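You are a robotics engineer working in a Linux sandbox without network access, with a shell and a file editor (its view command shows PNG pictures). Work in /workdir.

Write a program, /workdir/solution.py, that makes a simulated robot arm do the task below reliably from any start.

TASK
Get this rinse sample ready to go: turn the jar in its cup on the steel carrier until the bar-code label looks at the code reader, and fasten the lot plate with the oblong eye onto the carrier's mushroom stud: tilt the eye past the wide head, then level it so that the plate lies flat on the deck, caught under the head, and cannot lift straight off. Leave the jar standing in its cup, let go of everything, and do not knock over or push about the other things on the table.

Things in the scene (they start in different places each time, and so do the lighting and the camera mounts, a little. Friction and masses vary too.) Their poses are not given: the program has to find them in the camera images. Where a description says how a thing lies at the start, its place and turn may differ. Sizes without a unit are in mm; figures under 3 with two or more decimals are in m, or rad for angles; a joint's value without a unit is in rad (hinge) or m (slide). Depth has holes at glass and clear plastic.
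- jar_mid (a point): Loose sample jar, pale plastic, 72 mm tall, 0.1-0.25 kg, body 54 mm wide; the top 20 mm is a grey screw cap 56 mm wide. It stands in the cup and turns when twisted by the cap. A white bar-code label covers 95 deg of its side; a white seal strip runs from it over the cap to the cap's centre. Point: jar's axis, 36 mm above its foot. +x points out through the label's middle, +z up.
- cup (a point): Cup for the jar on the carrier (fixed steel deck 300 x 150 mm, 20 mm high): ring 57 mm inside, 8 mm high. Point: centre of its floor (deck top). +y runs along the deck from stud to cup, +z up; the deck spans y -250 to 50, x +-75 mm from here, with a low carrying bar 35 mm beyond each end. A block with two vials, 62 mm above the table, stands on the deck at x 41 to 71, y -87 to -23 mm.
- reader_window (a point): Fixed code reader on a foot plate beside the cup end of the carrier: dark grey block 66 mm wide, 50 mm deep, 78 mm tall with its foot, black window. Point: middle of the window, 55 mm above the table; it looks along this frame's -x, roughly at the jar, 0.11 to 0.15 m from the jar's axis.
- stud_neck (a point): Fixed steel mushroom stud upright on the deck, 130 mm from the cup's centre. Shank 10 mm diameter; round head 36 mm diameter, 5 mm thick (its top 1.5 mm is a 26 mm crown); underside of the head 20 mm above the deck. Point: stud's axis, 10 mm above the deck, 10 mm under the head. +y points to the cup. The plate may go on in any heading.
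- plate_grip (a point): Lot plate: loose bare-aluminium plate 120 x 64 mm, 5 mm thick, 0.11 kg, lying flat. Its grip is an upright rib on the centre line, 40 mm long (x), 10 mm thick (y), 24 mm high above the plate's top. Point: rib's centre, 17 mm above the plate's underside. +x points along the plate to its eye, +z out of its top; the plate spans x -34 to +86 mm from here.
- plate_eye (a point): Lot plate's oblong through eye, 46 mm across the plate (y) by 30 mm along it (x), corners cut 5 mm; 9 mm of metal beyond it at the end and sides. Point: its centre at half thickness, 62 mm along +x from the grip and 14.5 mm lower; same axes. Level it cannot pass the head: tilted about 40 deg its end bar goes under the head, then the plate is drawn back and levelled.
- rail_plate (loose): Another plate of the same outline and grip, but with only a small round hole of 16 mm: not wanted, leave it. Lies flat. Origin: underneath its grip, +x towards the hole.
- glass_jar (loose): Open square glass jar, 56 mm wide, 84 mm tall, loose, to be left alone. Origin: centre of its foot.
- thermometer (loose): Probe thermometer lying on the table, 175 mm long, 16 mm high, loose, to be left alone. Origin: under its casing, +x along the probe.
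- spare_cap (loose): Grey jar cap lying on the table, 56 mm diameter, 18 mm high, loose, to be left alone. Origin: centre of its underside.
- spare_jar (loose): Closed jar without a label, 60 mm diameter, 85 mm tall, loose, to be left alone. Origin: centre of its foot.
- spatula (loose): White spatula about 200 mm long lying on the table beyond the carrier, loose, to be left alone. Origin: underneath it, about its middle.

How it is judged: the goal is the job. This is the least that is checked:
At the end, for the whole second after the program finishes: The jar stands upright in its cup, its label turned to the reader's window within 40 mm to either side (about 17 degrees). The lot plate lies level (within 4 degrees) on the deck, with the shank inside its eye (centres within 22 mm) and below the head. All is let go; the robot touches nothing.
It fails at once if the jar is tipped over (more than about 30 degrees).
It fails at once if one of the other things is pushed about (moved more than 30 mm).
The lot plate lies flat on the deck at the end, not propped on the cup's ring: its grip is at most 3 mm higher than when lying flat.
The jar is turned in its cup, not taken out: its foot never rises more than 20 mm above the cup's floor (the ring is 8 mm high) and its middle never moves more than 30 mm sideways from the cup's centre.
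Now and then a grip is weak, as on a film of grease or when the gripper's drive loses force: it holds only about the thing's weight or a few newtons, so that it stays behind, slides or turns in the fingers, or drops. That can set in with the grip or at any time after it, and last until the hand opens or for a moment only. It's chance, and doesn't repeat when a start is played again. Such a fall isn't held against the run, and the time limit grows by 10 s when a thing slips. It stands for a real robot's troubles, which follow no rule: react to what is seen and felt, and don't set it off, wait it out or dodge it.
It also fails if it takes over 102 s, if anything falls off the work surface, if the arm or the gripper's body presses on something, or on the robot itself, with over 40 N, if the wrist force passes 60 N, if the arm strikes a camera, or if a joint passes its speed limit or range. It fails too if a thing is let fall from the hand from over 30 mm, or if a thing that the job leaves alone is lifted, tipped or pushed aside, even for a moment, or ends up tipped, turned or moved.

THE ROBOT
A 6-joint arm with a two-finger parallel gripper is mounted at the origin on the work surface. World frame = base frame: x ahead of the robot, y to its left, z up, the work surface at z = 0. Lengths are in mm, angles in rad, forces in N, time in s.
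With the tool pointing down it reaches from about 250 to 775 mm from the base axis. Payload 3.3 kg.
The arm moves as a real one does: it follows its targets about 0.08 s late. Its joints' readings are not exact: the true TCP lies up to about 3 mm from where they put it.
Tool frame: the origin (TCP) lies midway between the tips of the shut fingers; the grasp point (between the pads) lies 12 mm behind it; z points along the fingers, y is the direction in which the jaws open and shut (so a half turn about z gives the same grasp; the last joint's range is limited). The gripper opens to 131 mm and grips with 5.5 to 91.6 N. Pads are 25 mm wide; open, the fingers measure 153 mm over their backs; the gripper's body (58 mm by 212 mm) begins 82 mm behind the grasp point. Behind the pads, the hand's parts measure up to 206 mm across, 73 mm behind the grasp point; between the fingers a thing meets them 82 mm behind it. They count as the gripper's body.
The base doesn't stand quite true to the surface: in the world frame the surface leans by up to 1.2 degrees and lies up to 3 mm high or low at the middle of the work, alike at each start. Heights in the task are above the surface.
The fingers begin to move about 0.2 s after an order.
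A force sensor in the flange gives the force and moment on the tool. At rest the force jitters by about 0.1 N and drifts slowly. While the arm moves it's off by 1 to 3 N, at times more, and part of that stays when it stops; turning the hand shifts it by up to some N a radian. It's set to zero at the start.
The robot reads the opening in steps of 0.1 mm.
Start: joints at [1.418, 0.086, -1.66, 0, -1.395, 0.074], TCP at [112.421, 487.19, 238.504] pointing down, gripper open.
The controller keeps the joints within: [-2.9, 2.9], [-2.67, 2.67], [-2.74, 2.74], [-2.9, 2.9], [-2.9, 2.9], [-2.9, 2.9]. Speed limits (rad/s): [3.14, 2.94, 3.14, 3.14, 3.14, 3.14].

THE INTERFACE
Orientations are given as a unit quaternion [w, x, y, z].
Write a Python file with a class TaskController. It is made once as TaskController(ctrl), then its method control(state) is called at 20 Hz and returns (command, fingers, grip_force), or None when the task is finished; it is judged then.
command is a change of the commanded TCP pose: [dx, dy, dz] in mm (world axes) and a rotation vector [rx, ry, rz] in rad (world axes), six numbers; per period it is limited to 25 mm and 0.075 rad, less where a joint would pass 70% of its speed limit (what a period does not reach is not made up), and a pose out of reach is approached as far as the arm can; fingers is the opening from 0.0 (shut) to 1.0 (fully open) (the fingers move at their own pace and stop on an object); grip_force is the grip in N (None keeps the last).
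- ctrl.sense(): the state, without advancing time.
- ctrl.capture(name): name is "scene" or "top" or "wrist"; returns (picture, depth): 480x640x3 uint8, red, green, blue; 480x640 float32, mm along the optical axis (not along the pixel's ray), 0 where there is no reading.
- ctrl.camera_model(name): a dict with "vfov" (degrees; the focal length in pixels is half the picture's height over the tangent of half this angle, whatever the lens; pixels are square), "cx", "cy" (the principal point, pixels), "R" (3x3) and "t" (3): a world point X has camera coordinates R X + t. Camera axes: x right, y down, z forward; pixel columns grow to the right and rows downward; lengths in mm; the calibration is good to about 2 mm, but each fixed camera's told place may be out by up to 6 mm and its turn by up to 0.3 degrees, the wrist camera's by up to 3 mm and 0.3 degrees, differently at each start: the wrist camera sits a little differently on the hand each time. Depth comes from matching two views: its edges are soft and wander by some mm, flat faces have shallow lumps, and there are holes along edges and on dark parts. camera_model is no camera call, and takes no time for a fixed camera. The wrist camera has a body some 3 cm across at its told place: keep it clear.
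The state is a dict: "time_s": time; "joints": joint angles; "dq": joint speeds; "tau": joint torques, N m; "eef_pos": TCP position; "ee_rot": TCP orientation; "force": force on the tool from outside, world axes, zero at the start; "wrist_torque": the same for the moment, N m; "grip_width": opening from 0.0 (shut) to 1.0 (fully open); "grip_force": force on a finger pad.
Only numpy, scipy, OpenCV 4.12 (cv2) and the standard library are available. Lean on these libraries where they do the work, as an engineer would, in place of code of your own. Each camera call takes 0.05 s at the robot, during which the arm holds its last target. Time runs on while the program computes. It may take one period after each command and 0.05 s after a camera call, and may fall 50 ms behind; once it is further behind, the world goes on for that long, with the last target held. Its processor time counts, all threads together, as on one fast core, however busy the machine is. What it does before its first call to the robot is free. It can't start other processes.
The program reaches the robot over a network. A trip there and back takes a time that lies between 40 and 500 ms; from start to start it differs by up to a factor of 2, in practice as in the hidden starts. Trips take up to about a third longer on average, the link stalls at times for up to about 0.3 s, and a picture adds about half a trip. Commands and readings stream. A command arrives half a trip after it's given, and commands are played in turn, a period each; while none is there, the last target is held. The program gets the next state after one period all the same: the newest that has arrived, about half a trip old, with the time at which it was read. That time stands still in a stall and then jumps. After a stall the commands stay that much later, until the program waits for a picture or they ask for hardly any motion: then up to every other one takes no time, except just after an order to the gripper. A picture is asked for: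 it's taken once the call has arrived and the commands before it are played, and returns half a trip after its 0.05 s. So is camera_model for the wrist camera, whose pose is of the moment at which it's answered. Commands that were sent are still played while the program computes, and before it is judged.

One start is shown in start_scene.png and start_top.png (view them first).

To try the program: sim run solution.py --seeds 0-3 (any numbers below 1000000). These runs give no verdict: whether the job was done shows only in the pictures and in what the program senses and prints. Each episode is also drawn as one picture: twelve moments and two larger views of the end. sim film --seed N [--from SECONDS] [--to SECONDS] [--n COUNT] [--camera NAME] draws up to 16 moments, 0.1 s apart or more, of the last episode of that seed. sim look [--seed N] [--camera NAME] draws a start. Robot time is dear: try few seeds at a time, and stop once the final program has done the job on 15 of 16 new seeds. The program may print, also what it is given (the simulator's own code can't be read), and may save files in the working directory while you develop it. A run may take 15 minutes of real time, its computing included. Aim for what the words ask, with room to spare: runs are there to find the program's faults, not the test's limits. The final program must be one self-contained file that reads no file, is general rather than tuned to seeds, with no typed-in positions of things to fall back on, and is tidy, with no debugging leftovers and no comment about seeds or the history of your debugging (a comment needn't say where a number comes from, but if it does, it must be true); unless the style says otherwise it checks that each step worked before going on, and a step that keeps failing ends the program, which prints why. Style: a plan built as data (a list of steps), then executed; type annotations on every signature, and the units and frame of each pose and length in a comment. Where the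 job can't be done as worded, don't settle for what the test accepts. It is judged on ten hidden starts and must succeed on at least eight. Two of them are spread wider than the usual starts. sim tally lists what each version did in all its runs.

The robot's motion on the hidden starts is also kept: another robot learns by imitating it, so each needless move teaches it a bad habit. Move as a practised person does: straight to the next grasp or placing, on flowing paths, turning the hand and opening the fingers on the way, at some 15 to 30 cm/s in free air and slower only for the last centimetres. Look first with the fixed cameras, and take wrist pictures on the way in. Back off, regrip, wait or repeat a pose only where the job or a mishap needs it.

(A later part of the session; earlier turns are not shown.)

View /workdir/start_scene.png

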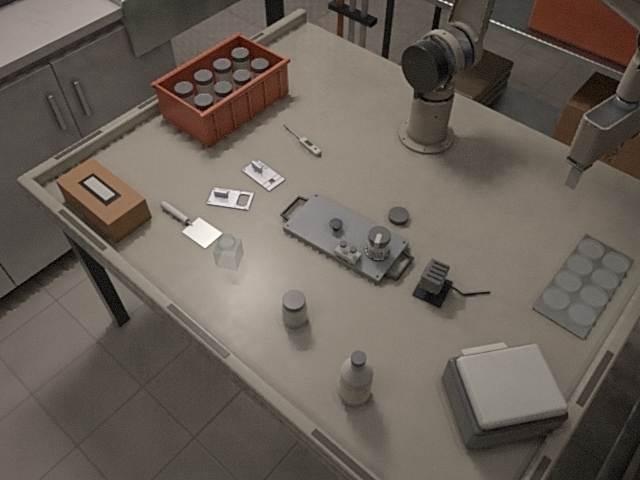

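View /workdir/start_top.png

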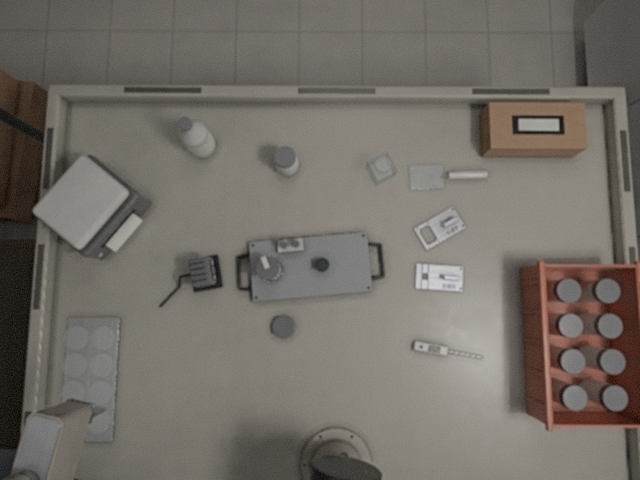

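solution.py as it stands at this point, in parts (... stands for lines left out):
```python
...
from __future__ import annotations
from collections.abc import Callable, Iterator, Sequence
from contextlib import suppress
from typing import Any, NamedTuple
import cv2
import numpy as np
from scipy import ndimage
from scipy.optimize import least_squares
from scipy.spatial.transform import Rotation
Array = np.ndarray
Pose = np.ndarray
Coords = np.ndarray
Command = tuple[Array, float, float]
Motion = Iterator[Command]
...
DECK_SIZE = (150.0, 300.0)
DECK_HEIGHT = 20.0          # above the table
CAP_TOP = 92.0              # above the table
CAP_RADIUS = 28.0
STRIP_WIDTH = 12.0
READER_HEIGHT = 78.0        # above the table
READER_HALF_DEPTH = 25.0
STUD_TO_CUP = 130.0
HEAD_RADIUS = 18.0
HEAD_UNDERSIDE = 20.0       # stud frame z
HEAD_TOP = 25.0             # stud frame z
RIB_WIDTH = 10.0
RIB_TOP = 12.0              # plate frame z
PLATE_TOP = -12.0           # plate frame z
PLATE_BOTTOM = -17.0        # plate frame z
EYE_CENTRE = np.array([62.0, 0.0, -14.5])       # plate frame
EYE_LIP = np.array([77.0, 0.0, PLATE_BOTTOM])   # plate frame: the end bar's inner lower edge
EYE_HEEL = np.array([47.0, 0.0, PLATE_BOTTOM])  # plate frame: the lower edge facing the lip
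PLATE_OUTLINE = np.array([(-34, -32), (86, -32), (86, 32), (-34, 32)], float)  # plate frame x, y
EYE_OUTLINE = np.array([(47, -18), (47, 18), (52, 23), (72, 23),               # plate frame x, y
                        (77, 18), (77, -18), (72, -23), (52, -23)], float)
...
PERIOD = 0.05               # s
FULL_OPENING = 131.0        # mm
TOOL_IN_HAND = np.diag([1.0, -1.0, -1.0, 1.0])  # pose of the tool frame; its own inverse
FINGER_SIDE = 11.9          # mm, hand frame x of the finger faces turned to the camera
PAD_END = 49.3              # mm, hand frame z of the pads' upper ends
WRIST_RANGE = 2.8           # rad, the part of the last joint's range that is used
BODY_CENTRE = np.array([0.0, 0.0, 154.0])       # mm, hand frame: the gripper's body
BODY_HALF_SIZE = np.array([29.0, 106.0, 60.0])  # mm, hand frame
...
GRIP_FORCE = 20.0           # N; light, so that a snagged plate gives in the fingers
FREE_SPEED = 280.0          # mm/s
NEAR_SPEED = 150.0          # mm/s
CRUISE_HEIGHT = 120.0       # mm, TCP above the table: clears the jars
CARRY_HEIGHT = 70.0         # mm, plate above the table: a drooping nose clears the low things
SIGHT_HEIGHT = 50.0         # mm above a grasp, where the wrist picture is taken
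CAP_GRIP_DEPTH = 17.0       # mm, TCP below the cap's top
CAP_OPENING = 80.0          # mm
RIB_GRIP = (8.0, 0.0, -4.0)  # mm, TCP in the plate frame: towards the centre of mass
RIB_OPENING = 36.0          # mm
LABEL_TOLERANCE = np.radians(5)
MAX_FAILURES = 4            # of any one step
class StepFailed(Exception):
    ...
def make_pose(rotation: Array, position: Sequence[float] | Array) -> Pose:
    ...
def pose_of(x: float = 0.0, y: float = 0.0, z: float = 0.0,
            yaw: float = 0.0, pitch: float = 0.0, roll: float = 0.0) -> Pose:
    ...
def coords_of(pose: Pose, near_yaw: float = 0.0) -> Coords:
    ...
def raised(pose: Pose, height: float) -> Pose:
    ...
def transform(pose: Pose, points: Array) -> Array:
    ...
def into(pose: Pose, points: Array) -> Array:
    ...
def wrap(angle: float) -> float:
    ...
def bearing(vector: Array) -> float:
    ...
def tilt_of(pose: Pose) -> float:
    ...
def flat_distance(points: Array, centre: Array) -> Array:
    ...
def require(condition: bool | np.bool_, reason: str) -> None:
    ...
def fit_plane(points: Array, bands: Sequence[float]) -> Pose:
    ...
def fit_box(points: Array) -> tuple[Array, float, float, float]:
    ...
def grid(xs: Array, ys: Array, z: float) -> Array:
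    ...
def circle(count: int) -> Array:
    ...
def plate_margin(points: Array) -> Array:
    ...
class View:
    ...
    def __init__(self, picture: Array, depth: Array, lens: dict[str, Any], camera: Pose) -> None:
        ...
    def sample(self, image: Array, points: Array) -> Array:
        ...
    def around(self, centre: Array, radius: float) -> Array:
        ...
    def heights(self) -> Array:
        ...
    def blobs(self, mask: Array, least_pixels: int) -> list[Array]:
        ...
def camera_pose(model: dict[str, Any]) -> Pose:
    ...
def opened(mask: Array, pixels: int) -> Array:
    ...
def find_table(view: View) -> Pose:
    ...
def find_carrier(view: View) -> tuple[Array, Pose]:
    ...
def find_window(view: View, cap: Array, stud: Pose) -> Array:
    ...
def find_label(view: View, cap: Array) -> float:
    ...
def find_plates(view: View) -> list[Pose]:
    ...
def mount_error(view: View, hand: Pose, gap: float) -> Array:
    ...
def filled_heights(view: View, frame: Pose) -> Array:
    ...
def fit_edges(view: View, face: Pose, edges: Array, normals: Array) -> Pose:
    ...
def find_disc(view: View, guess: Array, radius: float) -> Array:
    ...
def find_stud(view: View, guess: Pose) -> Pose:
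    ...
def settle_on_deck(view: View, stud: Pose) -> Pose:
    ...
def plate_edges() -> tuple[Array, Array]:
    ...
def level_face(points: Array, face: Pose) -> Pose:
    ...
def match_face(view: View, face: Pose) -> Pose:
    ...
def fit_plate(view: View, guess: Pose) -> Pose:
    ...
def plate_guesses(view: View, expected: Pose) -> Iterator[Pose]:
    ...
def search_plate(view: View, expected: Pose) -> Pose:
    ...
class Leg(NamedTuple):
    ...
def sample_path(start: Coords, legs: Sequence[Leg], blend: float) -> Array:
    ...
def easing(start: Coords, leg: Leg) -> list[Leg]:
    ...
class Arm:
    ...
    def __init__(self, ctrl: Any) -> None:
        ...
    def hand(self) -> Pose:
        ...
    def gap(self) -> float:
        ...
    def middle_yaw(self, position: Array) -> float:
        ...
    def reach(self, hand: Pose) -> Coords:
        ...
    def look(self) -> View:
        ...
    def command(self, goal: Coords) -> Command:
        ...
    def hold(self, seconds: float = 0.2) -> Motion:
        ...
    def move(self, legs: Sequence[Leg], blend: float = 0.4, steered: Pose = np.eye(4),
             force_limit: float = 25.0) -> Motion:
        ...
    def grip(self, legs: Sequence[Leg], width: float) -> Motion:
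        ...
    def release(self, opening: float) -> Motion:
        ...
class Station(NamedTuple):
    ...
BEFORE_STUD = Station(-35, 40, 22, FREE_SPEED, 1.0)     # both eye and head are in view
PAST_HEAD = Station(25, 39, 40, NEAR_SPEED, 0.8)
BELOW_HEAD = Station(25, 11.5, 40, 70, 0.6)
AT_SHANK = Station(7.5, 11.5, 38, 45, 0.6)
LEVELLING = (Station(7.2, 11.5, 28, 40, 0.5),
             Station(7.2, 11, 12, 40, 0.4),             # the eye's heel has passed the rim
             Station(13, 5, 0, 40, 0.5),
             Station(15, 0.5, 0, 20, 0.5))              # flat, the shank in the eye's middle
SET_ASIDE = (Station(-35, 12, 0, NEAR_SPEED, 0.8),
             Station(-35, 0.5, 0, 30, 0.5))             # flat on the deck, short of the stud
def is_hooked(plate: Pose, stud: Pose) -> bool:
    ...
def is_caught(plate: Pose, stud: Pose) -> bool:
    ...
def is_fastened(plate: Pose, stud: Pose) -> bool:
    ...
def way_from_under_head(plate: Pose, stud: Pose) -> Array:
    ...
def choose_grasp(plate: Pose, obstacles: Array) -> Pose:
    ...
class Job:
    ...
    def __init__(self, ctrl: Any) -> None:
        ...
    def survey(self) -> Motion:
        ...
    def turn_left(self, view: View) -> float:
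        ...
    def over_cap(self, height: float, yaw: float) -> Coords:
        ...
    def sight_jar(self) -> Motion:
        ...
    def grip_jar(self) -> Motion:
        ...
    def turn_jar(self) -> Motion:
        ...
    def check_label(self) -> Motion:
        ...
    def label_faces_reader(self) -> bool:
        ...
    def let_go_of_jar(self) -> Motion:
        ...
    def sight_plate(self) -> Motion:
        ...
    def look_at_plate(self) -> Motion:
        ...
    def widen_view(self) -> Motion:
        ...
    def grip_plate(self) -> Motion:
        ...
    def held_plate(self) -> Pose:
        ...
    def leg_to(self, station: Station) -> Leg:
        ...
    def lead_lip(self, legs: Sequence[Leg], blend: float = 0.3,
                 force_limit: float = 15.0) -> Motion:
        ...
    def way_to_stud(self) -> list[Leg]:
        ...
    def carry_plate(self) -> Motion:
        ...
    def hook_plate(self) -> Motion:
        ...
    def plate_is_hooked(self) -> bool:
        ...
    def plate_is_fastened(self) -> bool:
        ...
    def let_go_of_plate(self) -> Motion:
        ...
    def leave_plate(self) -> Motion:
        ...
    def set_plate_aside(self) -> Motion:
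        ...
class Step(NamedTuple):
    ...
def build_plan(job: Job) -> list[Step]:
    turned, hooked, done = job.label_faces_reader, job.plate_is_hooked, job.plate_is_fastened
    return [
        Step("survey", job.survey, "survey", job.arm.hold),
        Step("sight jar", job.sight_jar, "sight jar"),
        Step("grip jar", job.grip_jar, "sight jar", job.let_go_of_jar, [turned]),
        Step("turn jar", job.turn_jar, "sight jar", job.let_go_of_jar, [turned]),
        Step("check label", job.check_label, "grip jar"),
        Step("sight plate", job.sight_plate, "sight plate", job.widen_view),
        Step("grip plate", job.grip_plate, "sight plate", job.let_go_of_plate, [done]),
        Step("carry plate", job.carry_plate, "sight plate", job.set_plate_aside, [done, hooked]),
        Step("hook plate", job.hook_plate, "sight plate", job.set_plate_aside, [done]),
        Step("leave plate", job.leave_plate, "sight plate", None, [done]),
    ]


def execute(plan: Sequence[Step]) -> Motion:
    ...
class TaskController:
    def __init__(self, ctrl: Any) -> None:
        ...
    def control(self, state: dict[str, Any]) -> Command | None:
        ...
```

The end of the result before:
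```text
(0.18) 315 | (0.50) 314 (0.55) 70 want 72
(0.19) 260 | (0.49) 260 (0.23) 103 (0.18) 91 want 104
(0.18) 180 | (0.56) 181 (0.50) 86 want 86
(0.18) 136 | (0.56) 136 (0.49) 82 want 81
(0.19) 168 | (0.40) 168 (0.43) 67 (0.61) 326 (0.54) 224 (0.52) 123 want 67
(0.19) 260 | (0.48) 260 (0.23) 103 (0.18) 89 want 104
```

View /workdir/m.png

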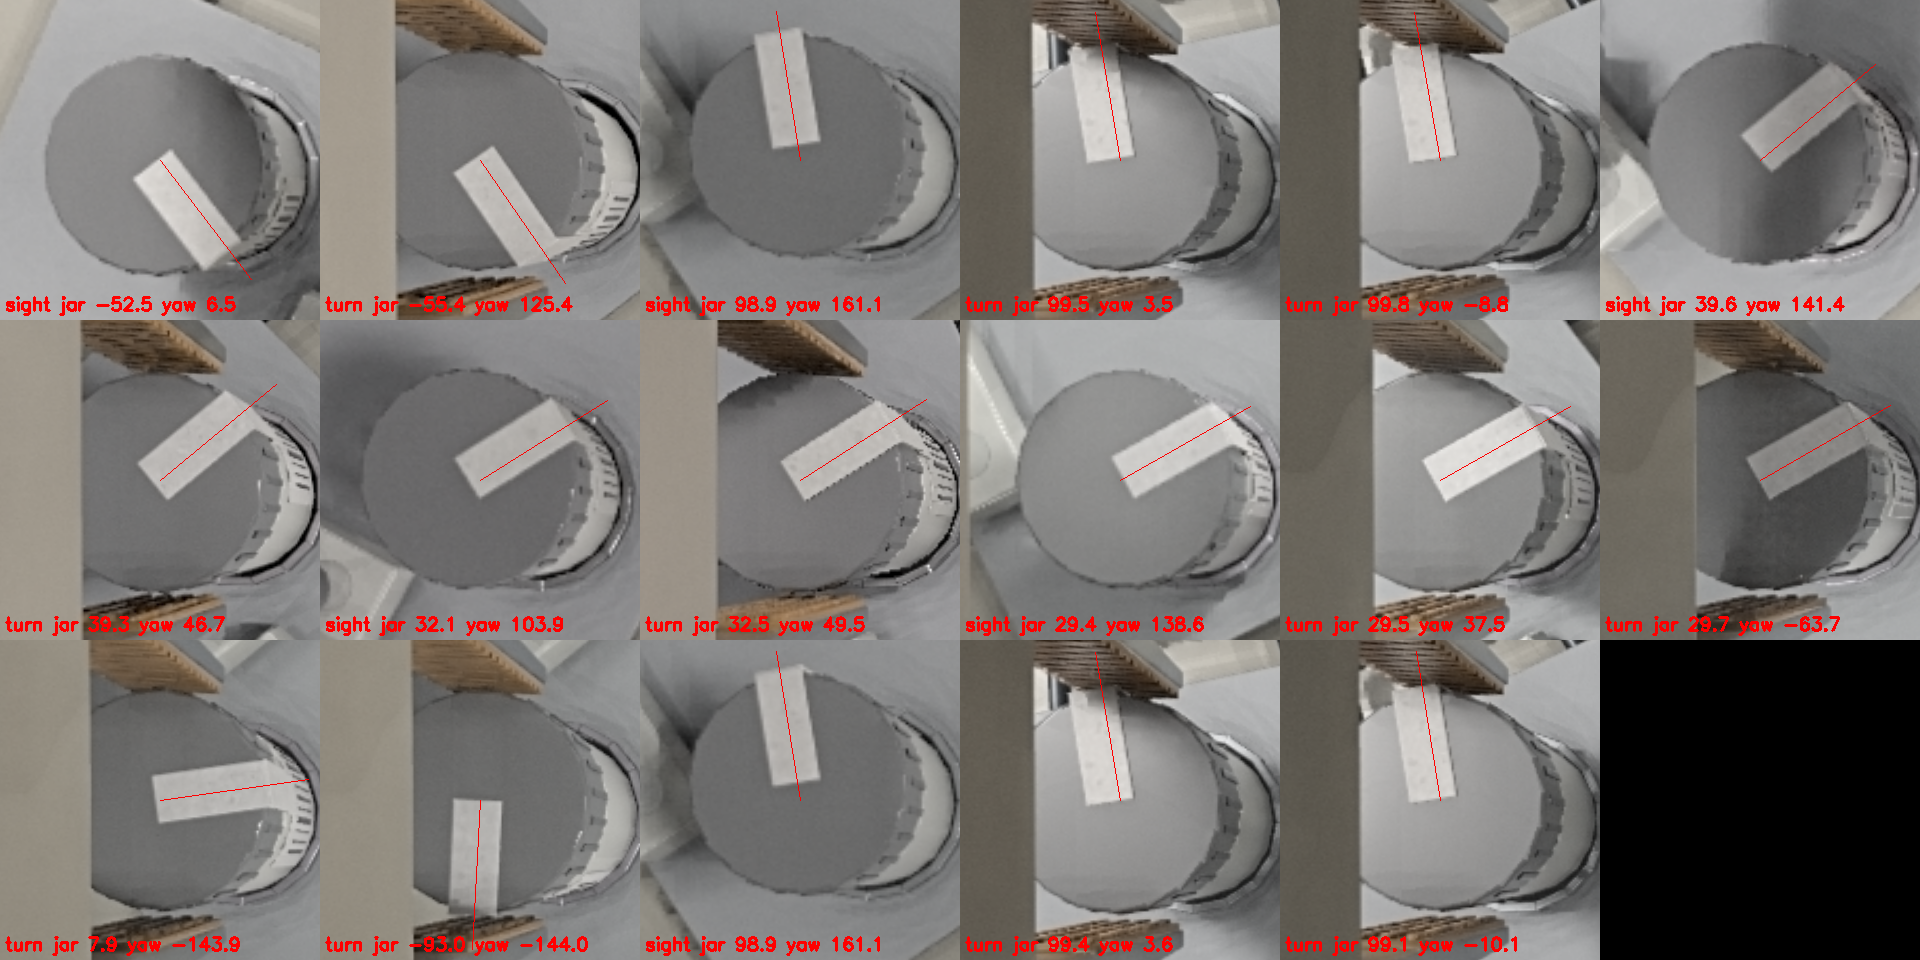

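```bash
cd /workdir; sim run dbg.py --seeds 4-7 | grep -v drawn; cat > t8.py <<'E'
import sys,pickle,glob
exec(open('full.py').read())
DBG=lambda *a:0
O=[]
for fn in sorted(glob.glob('data/r*'))[-7:]:
  L,V,top,J=pickle.load(open(fn,'rb'))
  for n,im,dep,lens,cam,hand in [x for x in V if x[0]=='carry plate'][-1:]:
    v=View(im,dep,lens,cam); s=find_stud(v,J['stud']); p=fit_plate(v,hand@J['held']); Z=4
    o=cv2.resize(im[...,::-1],None,fx=Z,fy=Z,interpolation=cv2.INTER_CUBIC)
    def px(P):
        l=into(cam,P);return ((l[:,:2]/l[:,2:]*v.focal+(lens['cx'],lens['cy'])+.5)*Z).astype(np.int32)
    cv2.polylines(o,[px(transform(s,circle(60)*r+[0,0,z])) for r,z in((18,23.5),(13,25))]+[px(transform(p,np.c_[q,np.full(len(q),-12)])) for q in(PLATE_OUTLINE,EYE_OUTLINE)],True,(0,0,255))
    O.append(o[30*Z:230*Z,210*Z:370*Z])
O=O[-6:];cv2.imwrite('m.png',np.vstack([np.hstack(O[i:i+3]) for i in (0,3)]))
E
python3 t8.py
```

View /workdir/m.png

```text
seed 4: ran (20.28 s, 0.17 s of it while the program computed)
  peaks (forces smoothed over 0.04 s; joint_speed as a share of its limit): {'wrist_N': 2.82, 'joint_speed': 0.53}
  printed:
      0.1 survey: F 0.0 cap [569.13 131.19  90.03] plate [ 418.21 -294.23   17.     99.02] turn -101.5
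      4.0 sight jar: F 4.4 cap [568.14 129.8   92.85] turn -101.5
      7.6 turn jar: F 3.7 cap [568.14 129.8   92.85] turn 0.5
     10.5 sight plate: F 4.7 [ 419.49 -296.25   16.96   99.12   -0.21    0.21] j6 -2.24
       slip [-0.66  1.41  0.1 ]
     14.2 carry plate: F 3.5 held [-9.09  0.25  5.4  -0.02  0.18  0.06] gmin 20.0
     17.3 hook plate: F 3.8 gmin 20.0 lip [ 6.55 -0.46 11.34] [ 7.71  0.22 12.87]
     18.8 leave plate: F 2.0 eye in stud [-0.62 -0.1  -0.09  0.15 -0.14  0.3 ] stud now [ 0.09 -0.02  0.14] dq [0.57 0.33 1.3  0.53 0.26]
    Done: the label faces the reader and the lot plate is caught on the stud.
    /workdir/data/r16991461133.pkl
seed 5: ran (19.27 s, 0.24 s of it while the program computed)
  peaks (forces smoothed over 0.04 s; joint_speed as a share of its limit): {'wrist_N': 7.58, 'joint_speed': 0.56}
  printed:
      0.1 survey: F 0.0 cap [589.19 128.58  90.64] plate [ 632.35 -274.54   17.    106.6 ] turn -44.7
      4.1 sight jar: F 2.9 cap [588.68 129.97  93.3 ] turn -45.7
      6.9 turn jar: F 4.9 cap [588.68 129.97  93.3 ] turn 0.3
      9.7 sight plate: F 2.8 [ 632.57 -277.45   18.3   106.57   -0.26    0.13] j6 -2.20
       slip [ 0.51  0.57 -0.  ]
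     13.2 carry plate: F 4.9 held [-7.45  0.25  4.38 -0.19  0.03 -0.01] gmin 20.0
     16.3 hook plate: F 5.5 gmin 20.0 lip [ 6.26 -0.29 11.5 ] [ 7.77 -0.02 12.7 ]
     17.8 leave plate: F 2.9 eye in stud [-1.45  0.81 -0.18  0.09 -0.22  0.17] stud now [-0.01  0.05  0.43] dq [0.48 0.19 0.98 0.59 0.19]
    Done: the label faces the reader and the lot plate is caught on the stud.
    /workdir/data/r16991003650.pkl
seed 6: ran (21.02 s, 0.17 s of it while the program computed)
  peaks (forces smoothed over 0.04 s; joint_speed as a share of its limit): {'wrist_N': 5.92, 'joint_speed': 0.44}
  printed:
      0.1 survey: F 0.0 cap [663.68  72.99  89.8 ] plate [ 571.57 -362.82   17.    102.37] turn -141.2
      4.3 sight jar: F 4.5 cap [661.8   70.8   91.23] turn -141.2
      8.3 turn jar: F 7.0 cap [661.8   70.8   91.23] turn 0.8
     11.1 sight plate: F 3.5 [ 566.94 -363.95   14.97  100.39   -0.34    0.21] j6 -2.28
       slip [ 0.06  0.43 -0.1 ]
     14.9 carry plate: F 4.6 held [-8.01  0.34  4.35 -0.11 -0.05  0.03] gmin 20.0
     18.1 hook plate: F 3.9 gmin 20.0 lip [ 5.77 -0.21  9.7 ] [ 7.99  2.14 12.46]
     19.6 leave plate: F 2.6 eye in stud [-1.26  0.54 -0.2   0.13 -0.38  0.57] stud now [-0.12  0.31  0.69] dq [0.72 0.39 0.6  0.22 0.17]
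    Done: the label faces the reader and the lot plate is caught on the stud.
    /workdir/data/r16992728477.pkl
seed 7: ran (19.72 s, 0.23 s of it while the program computed)
  peaks (forces smoothed over 0.04 s; joint_speed as a share of its limit): {'wrist_N': 5.74, 'joint_speed': 0.49}
  printed:
      0.1 survey: F 0.0 cap [538.4  154.02  91.58] plate [ 513.43 -352.45   17.    113.06] turn 87.5
      3.6 sight jar: F 3.9 cap [538.49 156.37  91.26] turn 88.5
      6.9 turn jar: F 6.1 cap [538.49 156.37  91.26] turn -0.5
     10.0 sight plate: F 4.3 [ 509.08 -352.09   16.1   109.83   -0.18    0.12] j6 -2.49
       slip [-0.07  0.19  0.01]
     13.8 carry plate: F 4.3 held [-8.29  0.1   4.04  0.24  0.08  0.04] gmin 20.0
     16.8 hook plate: F 4.5 gmin 20.0 lip [ 7.05 -0.41 12.24] [ 7.09 -0.29 12.68]
     18.3 leave plate: F 2.1 eye in stud [-0.52 -0.21 -0.07 -0.29 -0.14  0.47] stud now [ 0.06 -0.18  0.55] dq [0.31 0.34 0.11 0.93 0.16]
    Done: the label faces the reader and the lot plate is caught on the stud.
    /workdir/data/r16991165959.pkl
4 run
```

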